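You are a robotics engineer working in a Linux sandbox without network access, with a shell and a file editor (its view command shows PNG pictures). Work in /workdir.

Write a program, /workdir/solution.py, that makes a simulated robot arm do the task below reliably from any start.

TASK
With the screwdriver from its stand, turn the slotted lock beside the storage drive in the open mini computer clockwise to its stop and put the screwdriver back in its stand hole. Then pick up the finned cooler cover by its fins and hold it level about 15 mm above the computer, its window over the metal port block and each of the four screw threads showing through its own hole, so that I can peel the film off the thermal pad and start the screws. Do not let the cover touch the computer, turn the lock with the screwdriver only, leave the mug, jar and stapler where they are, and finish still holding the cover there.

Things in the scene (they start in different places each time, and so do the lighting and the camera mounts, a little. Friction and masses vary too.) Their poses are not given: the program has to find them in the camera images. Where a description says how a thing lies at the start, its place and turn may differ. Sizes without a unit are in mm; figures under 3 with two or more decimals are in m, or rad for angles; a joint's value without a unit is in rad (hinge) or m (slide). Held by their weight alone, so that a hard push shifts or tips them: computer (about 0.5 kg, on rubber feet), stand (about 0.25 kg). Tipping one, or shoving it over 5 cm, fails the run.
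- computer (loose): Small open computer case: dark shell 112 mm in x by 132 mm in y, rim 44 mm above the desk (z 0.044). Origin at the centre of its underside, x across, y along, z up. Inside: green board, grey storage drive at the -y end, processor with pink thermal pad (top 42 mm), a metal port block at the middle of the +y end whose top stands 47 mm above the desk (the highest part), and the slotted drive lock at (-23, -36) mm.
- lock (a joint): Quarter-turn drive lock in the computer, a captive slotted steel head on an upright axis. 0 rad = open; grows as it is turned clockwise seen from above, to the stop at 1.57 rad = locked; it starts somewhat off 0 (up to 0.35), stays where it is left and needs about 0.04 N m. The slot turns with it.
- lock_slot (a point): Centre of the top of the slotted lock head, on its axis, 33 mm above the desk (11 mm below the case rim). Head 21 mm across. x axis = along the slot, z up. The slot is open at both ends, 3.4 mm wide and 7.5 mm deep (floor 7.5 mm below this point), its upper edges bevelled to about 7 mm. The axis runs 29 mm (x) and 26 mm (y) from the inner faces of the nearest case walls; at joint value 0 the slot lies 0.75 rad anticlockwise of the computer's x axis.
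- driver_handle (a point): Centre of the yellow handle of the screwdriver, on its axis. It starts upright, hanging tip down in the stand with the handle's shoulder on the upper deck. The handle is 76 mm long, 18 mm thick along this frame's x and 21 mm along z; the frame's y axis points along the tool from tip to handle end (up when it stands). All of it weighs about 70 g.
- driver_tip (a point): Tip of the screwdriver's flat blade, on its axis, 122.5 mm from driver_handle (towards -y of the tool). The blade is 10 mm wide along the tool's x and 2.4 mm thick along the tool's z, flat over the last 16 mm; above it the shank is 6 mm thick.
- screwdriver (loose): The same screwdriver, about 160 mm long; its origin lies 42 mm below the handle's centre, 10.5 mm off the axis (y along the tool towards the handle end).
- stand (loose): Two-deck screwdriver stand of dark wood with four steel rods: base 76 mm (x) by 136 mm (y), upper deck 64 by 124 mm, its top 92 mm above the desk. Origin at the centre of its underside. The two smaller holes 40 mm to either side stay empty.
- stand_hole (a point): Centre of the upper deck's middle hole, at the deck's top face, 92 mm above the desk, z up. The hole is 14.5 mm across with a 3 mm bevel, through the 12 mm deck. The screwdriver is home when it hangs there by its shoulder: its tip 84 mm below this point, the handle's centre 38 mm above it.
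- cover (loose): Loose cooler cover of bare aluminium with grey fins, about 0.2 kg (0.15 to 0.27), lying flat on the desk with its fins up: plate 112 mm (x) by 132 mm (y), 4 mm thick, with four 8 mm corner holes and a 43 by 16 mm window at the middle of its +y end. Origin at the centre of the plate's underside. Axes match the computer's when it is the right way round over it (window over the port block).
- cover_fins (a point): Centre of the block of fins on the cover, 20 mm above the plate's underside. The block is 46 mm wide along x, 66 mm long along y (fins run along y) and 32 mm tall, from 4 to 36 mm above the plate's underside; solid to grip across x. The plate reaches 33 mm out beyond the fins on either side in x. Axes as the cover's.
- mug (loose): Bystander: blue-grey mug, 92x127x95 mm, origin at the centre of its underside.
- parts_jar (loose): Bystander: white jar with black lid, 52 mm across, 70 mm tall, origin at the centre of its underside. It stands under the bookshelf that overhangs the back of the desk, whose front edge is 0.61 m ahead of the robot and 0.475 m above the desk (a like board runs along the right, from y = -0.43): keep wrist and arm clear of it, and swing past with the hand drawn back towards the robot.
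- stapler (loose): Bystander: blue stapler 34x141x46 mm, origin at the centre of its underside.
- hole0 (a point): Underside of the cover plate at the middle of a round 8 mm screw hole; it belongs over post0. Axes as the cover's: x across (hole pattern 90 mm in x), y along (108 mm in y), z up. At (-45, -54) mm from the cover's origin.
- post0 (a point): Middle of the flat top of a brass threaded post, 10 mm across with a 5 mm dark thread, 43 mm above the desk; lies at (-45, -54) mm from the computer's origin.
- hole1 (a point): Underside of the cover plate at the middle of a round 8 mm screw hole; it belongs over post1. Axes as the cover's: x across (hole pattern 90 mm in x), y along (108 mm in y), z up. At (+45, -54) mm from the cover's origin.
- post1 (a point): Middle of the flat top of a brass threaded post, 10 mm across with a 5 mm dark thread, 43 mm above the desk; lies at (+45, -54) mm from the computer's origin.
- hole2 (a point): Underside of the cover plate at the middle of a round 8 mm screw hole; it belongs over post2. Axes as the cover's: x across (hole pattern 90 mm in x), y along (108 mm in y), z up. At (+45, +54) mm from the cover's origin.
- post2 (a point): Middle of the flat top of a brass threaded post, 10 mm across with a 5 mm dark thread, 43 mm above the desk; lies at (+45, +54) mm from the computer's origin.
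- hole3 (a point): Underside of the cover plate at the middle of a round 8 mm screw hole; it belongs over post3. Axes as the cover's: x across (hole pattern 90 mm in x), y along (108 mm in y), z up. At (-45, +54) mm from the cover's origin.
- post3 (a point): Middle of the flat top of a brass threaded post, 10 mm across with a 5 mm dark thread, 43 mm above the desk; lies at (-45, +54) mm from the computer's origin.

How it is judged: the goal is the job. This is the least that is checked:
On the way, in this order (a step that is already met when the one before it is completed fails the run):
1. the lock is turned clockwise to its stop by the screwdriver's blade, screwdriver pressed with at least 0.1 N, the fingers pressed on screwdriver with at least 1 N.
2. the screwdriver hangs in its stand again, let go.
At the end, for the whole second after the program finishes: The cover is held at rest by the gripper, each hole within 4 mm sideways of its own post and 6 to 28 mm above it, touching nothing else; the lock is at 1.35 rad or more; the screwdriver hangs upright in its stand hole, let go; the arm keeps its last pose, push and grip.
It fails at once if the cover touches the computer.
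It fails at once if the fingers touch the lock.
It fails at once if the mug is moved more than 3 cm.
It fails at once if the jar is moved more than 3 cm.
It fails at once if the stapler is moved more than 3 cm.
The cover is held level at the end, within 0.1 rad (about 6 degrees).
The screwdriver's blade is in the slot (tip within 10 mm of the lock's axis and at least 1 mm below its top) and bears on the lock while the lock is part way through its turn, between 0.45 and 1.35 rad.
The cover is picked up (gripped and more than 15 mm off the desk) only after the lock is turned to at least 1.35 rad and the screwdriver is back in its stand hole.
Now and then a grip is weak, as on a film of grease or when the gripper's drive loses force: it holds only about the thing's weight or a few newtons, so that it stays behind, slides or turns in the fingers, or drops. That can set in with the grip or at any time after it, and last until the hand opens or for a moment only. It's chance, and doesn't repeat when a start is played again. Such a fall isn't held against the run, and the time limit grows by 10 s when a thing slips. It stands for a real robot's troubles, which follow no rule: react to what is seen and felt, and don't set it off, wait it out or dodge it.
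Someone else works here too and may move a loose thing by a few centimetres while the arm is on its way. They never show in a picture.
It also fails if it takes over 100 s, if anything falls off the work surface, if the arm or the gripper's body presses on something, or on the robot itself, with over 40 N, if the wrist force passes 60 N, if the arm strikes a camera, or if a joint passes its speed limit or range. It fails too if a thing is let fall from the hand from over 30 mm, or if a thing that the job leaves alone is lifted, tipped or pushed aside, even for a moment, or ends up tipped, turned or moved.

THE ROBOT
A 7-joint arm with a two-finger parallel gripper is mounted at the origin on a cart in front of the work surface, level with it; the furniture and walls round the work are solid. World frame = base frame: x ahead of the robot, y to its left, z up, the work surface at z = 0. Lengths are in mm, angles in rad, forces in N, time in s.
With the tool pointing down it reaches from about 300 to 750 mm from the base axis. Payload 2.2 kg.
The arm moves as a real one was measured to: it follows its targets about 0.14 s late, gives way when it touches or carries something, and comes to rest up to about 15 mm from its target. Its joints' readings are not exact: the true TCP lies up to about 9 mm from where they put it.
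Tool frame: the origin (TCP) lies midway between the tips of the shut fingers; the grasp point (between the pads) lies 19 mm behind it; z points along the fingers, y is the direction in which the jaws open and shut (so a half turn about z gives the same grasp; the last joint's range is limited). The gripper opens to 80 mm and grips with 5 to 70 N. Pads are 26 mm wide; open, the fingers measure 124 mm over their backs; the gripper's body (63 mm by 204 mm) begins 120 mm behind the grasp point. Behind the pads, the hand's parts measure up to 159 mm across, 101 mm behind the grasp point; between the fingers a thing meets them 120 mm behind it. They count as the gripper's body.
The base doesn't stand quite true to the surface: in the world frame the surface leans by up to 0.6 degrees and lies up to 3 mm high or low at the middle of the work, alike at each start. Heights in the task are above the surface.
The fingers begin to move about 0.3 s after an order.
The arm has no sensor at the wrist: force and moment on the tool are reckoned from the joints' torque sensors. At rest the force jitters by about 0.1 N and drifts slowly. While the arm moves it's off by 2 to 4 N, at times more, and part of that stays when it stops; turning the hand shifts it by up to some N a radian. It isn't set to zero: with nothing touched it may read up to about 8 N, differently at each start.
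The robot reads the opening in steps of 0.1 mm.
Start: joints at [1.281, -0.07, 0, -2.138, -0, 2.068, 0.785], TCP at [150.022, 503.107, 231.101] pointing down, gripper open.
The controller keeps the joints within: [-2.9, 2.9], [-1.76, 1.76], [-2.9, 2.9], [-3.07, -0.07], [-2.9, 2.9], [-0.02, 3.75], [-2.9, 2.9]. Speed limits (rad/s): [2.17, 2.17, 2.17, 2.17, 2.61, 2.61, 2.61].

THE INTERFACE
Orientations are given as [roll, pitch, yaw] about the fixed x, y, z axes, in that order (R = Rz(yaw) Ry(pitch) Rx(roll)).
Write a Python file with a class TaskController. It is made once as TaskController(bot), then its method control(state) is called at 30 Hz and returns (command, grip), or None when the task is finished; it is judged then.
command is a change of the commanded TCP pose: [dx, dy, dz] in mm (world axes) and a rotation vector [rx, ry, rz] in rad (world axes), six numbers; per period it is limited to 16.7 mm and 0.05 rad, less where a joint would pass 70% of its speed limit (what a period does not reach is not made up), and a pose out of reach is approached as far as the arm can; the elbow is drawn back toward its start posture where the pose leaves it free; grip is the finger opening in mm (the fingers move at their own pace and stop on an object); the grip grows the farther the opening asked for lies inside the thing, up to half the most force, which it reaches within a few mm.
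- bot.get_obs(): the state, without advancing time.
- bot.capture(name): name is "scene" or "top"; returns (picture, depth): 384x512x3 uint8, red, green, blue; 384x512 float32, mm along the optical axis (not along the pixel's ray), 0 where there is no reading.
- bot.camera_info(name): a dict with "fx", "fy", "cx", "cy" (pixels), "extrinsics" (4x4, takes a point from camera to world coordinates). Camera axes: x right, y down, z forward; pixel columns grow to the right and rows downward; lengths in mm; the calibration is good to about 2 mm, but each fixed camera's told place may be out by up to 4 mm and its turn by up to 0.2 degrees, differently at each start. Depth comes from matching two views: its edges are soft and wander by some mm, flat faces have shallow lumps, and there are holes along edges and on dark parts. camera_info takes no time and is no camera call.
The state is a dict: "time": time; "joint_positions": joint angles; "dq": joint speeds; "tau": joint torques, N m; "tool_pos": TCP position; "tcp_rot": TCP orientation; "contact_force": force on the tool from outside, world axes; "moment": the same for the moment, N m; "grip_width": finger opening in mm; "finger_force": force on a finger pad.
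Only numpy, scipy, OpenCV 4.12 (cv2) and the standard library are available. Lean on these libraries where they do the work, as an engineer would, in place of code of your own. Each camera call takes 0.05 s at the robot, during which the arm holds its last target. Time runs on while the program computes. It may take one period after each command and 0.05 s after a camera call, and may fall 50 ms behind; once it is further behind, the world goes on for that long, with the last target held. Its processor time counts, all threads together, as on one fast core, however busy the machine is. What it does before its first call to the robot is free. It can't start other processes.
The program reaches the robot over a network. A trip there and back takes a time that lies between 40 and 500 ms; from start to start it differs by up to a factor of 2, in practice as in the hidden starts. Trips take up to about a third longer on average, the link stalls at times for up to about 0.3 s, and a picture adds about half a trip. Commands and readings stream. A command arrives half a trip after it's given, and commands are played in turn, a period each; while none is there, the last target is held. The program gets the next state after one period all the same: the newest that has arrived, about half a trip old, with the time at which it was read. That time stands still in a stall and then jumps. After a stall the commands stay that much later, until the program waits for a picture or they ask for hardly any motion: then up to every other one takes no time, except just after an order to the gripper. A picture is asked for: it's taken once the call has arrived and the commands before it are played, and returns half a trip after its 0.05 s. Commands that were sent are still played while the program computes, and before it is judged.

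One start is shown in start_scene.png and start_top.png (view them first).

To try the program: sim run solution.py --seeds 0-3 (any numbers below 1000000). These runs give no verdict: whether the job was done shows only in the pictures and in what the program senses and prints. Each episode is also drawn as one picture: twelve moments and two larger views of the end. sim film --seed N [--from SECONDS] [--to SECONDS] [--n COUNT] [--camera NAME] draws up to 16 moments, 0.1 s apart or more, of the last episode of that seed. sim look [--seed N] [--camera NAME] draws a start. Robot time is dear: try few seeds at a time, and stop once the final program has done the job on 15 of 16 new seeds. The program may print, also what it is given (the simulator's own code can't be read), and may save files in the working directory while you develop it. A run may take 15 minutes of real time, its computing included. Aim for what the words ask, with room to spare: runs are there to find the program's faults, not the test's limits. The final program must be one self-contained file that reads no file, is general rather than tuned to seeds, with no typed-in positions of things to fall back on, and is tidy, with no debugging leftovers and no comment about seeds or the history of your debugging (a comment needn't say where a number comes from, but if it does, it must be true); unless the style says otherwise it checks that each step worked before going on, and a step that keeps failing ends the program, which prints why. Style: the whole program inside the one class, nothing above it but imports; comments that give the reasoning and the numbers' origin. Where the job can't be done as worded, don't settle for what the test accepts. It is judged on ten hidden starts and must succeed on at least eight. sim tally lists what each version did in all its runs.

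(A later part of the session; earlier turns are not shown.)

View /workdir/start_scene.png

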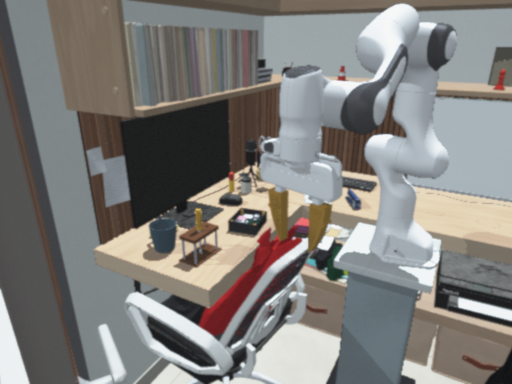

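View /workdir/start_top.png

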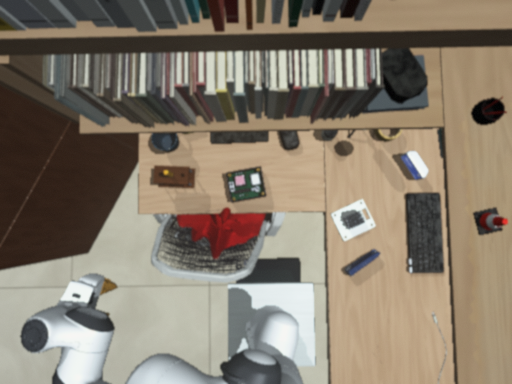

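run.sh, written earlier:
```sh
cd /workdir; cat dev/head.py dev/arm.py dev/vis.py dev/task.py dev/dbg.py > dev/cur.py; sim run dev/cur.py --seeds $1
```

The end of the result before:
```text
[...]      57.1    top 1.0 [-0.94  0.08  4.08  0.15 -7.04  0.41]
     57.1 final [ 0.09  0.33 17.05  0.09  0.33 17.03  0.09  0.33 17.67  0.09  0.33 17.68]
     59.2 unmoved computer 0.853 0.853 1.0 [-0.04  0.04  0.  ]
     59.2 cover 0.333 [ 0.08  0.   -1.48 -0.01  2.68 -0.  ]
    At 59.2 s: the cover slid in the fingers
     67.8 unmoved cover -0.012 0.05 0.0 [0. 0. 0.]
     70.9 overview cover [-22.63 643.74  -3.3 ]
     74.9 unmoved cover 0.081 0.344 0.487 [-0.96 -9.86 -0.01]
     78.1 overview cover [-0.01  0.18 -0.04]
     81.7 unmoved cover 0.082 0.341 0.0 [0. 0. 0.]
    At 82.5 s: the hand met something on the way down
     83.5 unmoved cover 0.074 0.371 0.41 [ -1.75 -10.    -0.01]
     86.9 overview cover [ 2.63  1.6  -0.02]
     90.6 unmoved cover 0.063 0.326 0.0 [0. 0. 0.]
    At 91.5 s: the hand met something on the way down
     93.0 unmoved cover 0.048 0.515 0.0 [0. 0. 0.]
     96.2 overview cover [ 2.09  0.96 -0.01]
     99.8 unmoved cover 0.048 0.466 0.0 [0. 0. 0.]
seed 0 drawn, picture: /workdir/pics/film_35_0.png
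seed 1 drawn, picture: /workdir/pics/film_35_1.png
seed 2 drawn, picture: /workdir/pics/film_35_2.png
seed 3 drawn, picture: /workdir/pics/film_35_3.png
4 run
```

```bash
cd /workdir; ls . dev data pics; wc -l dev/*.py; cat dev/run.sh dev/head.py dev/arm.py dev/dbg.py
```

```bash
cd /workdir; cat dev/vis.py
```

```bash
cd /workdir; cat dev/task.py
```

```text
.:
data
dev
pics
start_scene.png
start_top.png

data:
cal1.pkl
cal2.pkl
e1.pkl
e2.pkl
e3_1884.pkl
e3_2345.pkl
e4.pkl
e5.pkl
g0_17048.pkl
g10_48529.pkl
g11_49924.pkl
g1_12331.pkl
g2_12422.pkl
g3_14106.pkl
g4_14320.pkl
g5_31563.pkl
g6_32094.pkl
g7_33918.pkl
g8_39119.pkl
g9_48410.pkl
r31063.pkl
r47895.pkl
r66492.pkl
r96831.pkl

dev:
arm.py
b1.py
base.py
cur.py
dbg.py
e1.py
e2.py
e3.py
e4.py
e5.py
e6.py
e6tail.txt
exp.py
grab.py
head.py
k1.py
k2.py
k3.py
k4.py
k5.py
kin.py
l1.py
off.py
plog.py
run.sh
s2.py
show.py
t1.py
t2.py
t3.py
t4.py
t5.py
task.py
v1.py
v2.py
v3.py
v4.py
v5.py
v6.py
v7.py
vis.py

pics:
a.png
a_scene.png
a_top.png
b.png
film_13_0.png
film_14_0.png
film_16_1.png
film_16_2.png
film_17_2.png
film_18_0.png
film_19_0.png
film_1_0.png
film_23_0.png
film_23_1.png
film_23_2.png
film_23_3.png
film_25_0.png
film_25_1.png
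film_29_0.png
film_29_1.png
film_29_2.png
film_29_3.png
film_30_1.png
film_31_1.png
film_35_0.png
film_35_1.png
film_35_2.png
film_35_3.png
look_1.png
look_2.png
   173 dev/arm.py
    17 dev/b1.py
    30 dev/base.py
  1246 dev/cur.py
    34 dev/dbg.py
    51 dev/e1.py
    67 dev/e2.py
    55 dev/e3.py
    55 dev/e4.py
   191 dev/e5.py
  1035 dev/e6.py
    15 dev/exp.py
    20 dev/grab.py
     6 dev/head.py
    11 dev/k1.py
    22 dev/k2.py
    18 dev/k3.py
    43 dev/k4.py
    40 dev/k5.py
    11 dev/kin.py
    13 dev/l1.py
    29 dev/off.py
    10 dev/plog.py
     8 dev/s2.py
    19 dev/show.py
    21 dev/t1.py
    34 dev/t2.py
    21 dev/t3.py
    10 dev/t4.py
    18 dev/t5.py
   546 dev/task.py
    11 dev/v1.py
     7 dev/v2.py
    20 dev/v3.py
    11 dev/v4.py
    16 dev/v5.py
    21 dev/v6.py
    10 dev/v7.py
   487 dev/vis.py
  4452 total
cd /workdir; cat dev/head.py dev/arm.py dev/vis.py dev/task.py dev/dbg.py > dev/cur.py; sim run dev/cur.py --seeds $1
import cv2
import numpy as np
from scipy.spatial.transform import Rotation


class TaskController:
    # ------------------------------------------------------------------ arm model
    DT = 1 / 30
    # Modified DH table (a, d, sine of the twist); with the TCP 312.3 mm along the last
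    # axis and turned by -45 degrees it reproduces the robot's own tool readings.
    DH = ((0, 333, 0), (0, 0, -1), (0, 316, 1), (82.5, 0, 1),
          (-82.5, 384, -1), (0, 0, 1), (88, 0, 1))
    TOOL = np.array([[0.5 ** 0.5, 0.5 ** 0.5, 0, 0], [-0.5 ** 0.5, 0.5 ** 0.5, 0, 0],
                     [0, 0, 1, 312.3], [0, 0, 0, 1]])
    # The arm acts like springs (per joint in N m/rad, plus 385 N/m and 11.6 N m/rad at the
    # flange) pulling against dry friction and a steady torque (N m). Fitted to slow sweeps.
    SPRING = np.array([76, 57, 95, 47, 66, 47, 19.0])
    FRICTION = np.array([2.9, 1.75, 1.35, 1.3, 1.6, 0.66, 0.55])
    STEADY = np.array([0, -1.2, 0, 0.48, 0, -0.07, 0.07])

    @classmethod
    def kinematics(cls, q):
        """Tool pose (4x4) and Jacobian at the TCP (mm and rad) for joint angles q."""
        T = np.eye(4)
        axes, origins = [], []
        for (a, d, sa), c, s in zip(cls.DH, np.cos(q), np.sin(q)):
            ca = 1 - abs(sa)
            T = T @ np.array([[c, -s, 0, a], [s * ca, c * ca, -sa, -sa * d],
                              [s * sa, c * sa, ca, ca * d], [0, 0, 0, 1]])
            axes.append(T[:3, 2])
            origins.append(T[:3, 3])
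        T = T @ cls.TOOL
        return T, np.hstack([np.cross(axes, T[:3, 3] - np.array(origins)), axes]).T

    @staticmethod
    def frame(p=(0, 0, 0), turn=(0, 0, 0)):
        T = np.eye(4)
        T[:3, :3] = cv2.Rodrigues(np.array(turn, float))[0]
        T[:3, 3] = p
        return T

    @classmethod
    def hand_frame(cls, pose):
        """Hand poses are [x, y, z, tip about x, tip about y, yaw] of a hand pointing down.
        Yaw is not wrapped, so it also says which way round the last joint turns."""
        return (cls.frame(pose[:3], (pose[3], pose[4], 0)) @ cls.frame(turn=(0, 0, pose[5]))
                @ np.diag([1.0, -1, -1, 1]))

    @classmethod
    def hand_pose(cls, T, near):
        """Inverse of hand_frame, with the yaw that lies closest to near."""
        axis = np.cross((0, 0, -1), T[:3, 2])
        lean = axis / np.sinc(np.arccos(np.clip(-T[2, 2], -1, 1)) / np.pi)
        x, y, _ = cls.frame(turn=-lean)[:3, :3] @ T[:3, 0]
        return np.r_[T[:3, 3], lean[:2], near + cls.wrap(np.arctan2(y, x) - near)]

    @staticmethod
    def wrap(angle):
        return (angle + np.pi) % (2 * np.pi) - np.pi

    @staticmethod
    def gap(A, B):
        """Shift and rotation vector, in world axes, that take pose B to pose A."""
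        turn = Rotation.from_matrix(A[:3, :3] @ B[:3, :3].T).as_rotvec()
        return np.r_[A[:3, 3] - B[:3, 3], turn]

    @staticmethod
    def apply(T, points):
        return np.asarray(points, float) @ T[:3, :3].T + T[:3, 3]

    def hand(self):
        """Best estimate of the true hand pose."""
        return self.kinematics(self.state["joint_positions"] + self.x[self.JOINTS])[0]

    # ------------------------------------------------------------------ servo
    def start_servo(self):
        q = np.array(self.state["joint_positions"])
        self.home = q.copy()
        self.q_ref = q.copy()
        self.sent = self.kinematics(q)[0]
        self.ref = np.r_[self.state["tool_pos"], 0, 0, self.state["tcp_rot"][2]]
        self.trail = [self.hand_frame(self.ref)] * 20
        self.slide = np.zeros(7)       # -1..1: which way each joint is being helped
        self.trim = self.STEADY.copy()
        self.push = np.zeros(3)        # force the hand is to exert, N
        self.mode = "free"
        self.grip = 80.0
        self.lag = 8
        self.last_time = -1.0

    def servo(self):
        """One period's command that makes the true hand follow self.ref.

        Dry friction leaves every joint a dead band of 10 to 20 mrad either way, several mm
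        at the tool. So the target is led by most of the friction in the direction each
        joint should go, and a slow integrator supplies the rest."""
        goal = self.hand_frame(self.ref)
        T, J = self.kinematics(self.q_ref)
        inverse = np.linalg.pinv(J)
        # The robot draws its elbow back by about 2 % a period; the model does likewise.
        drift = 0.021 * (self.home - self.q_ref) * [0, 1, 1, 1, 1, 1, 0]
        step = inverse @ self.gap(goal, T) + drift - inverse @ (J @ drift)
        self.q_ref = self.q_ref + step
        self.trail = self.trail[1:] + [goal]

        flange = J[:3] - 183 * np.cross(J[3:].T, T[:3, 2]).T
        K = np.diag(self.SPRING) + 385e-6 * flange.T @ flange + 11.6 * J[3:].T @ J[3:]

        # Readings are old, so they are held against the reference of that time, and only
        # while it moves slowly enough for the uncertain delay not to matter.
        error, step_help = np.zeros(7), 0
        fresh = self.state["time"] > self.last_time
        self.last_time = self.state["time"]
        if self.mode != "yield" and fresh:
            past = self.trail[-1 - self.lag]
            miss = self.gap(past, self.hand())
            motion = self.gap(self.trail[2 - self.lag], self.trail[-4 - self.lag])
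            weights = np.r_[1, 1, 1, 300, 300, 300]
            size = np.linalg.norm(motion * weights)
            if size > 0.5:
                along = motion * weights / size
                miss -= along / weights * np.clip((miss * weights) @ along, -size, size)
            if self.mode == "press":
                step_help = inverse[:, 2] * np.clip(miss[2], -0.03, 0)
                miss[2] = 0
            if size < 12:
                error = inverse @ miss
                error = np.clip(error - np.clip(error, -2e-4, 2e-4), -0.012, 0.012)
        self.slide += np.clip((step + step_help + 2.0 * self.DT * error) / 1.5e-4, -0.5, 0.5)
        error *= (np.abs(self.slide) > 1) & (self.slide * error > 0)
        self.slide = np.clip(self.slide, -1, 1)
        if self.mode == "yield":
            self.slide *= 0.9
        if self.mode == "free":
            self.trim += 1.3 * self.DT * K @ error
        room = 2.0 * self.FRICTION
        self.trim = self.STEADY + np.clip(self.trim - self.STEADY, -room, room)
        torque = 0.95 * self.FRICTION * self.slide + self.trim + J[:3].T @ self.push / 1000
        lead = J @ (np.linalg.solve(K, torque) - self.x[self.JOINTS])
        target = self.frame(goal[:3, 3] + lead[:3], lead[3:])
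        target[:3, :3] = target[:3, :3] @ goal[:3, :3]

        # Stay inside the per-period limits, since what the robot clips is lost.
        command = self.gap(target, self.sent)
        command /= max(1, np.linalg.norm(command[:3]) / 16, np.linalg.norm(command[3:]) / 0.049,
                       np.abs(inverse @ command).max() / 0.043)
        turned = self.frame(turn=command[3:])[:3, :3] @ self.sent[:3, :3]
        self.sent[:3, :3] = turned
        self.sent[:3, 3] += command[:3]
        return command

    def wait(self, seconds):
        for _ in range(round(seconds / self.DT)):
            yield

    def move(self, pose, speed=400.0, spin=1.35, least=0.3):
        """Glide the reference to pose; speed and spin are the peaks."""
        start, change = self.ref.copy(), np.asarray(pose, float) - self.ref
        seconds = max(least, 1.75 * np.linalg.norm(change[:3]) / speed,
                      1.75 * np.linalg.norm(change[3:]) / spin)
        count = int(np.ceil(seconds / self.DT))
        for i in range(1, count + 1):
            # A brisk start and a gentle end: the arm overshoots a hard stop by several mm.
            s = i / count
            self.ref = start + s * s * (6 - 8 * s + 3 * s * s) * change
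            yield

    def settle(self, tolerance=1.0, point=(0, 0, 0), longest=2.5, level=False):
        """Wait until a point of the hand rests within tolerance of where it should be."""
        good = 0
        for _ in range(round(longest / self.DT)):
            yield
            miss = self.apply(self.hand_frame(self.ref), point) - self.apply(self.hand(), point)
            still = np.abs(self.state["dq"]).max() < 0.15
            good = good + 1 if np.linalg.norm(miss[:2] if level else miss) < tolerance and still else 0
            if good >= 4:
                return True
        return False



import pickle as _pk, time as _tm
np.set_printoptions(precision=2,suppress=True,linewidth=200)
_T=TaskController
class TaskController(_T):
    def __init__(self,bot):
        self._log=[];self._shots=[];self._tag='';self._notes=[]
        super().__init__(bot)
    def note(self,*a):
        a=[np.array(x) if isinstance(x,(list,tuple)) else (round(float(x),3) if isinstance(x,(float,np.floating)) else x) for x in a]
        print('%5.1f'%self.state['time'],*a)
    def _snap(self):
        return dict(x=self.x.copy(),P=self.P.copy(),held=self.held,in_hand=self.in_hand.copy(),driver_home=self.driver_home,tint=dict(self.tint),state=self.state)
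    def _close(self):
        if self._shots and 'after' not in self._shots[-1]:
            for s in self._shots:
                s.setdefault('after',self._snap())
    def shoot(self,cam):
        s=super().shoot(cam)
        self._shots.append(dict(cam=cam,rgb=s['rgb'].astype('u1'),depth=s['depth'],before=self._snap()))
        return s
    def control(self,state):
        try: r=super().control(state)
        except Exception:
            import traceback;traceback.print_exc(file=__import__('sys').stdout);r=None
        self._close()
        T=self.hand_frame(self.ref)
        self._log.append((self.mode,dict(state,hand=self.hand()),T[:3,3],T[:3,:3],self.grip))
        if r is None:
            e=self.lens['top']['extrinsics'];name='r%d'%(int(abs(e[0,3]*e[1,3]*e[2,3]))%100000)
            print('LOG',name)
            _pk.dump(dict(log=self._log,shots=self._shots,info=self.lens),open('/workdir/data/%s.pkl'%name,'wb'))
        return r
```

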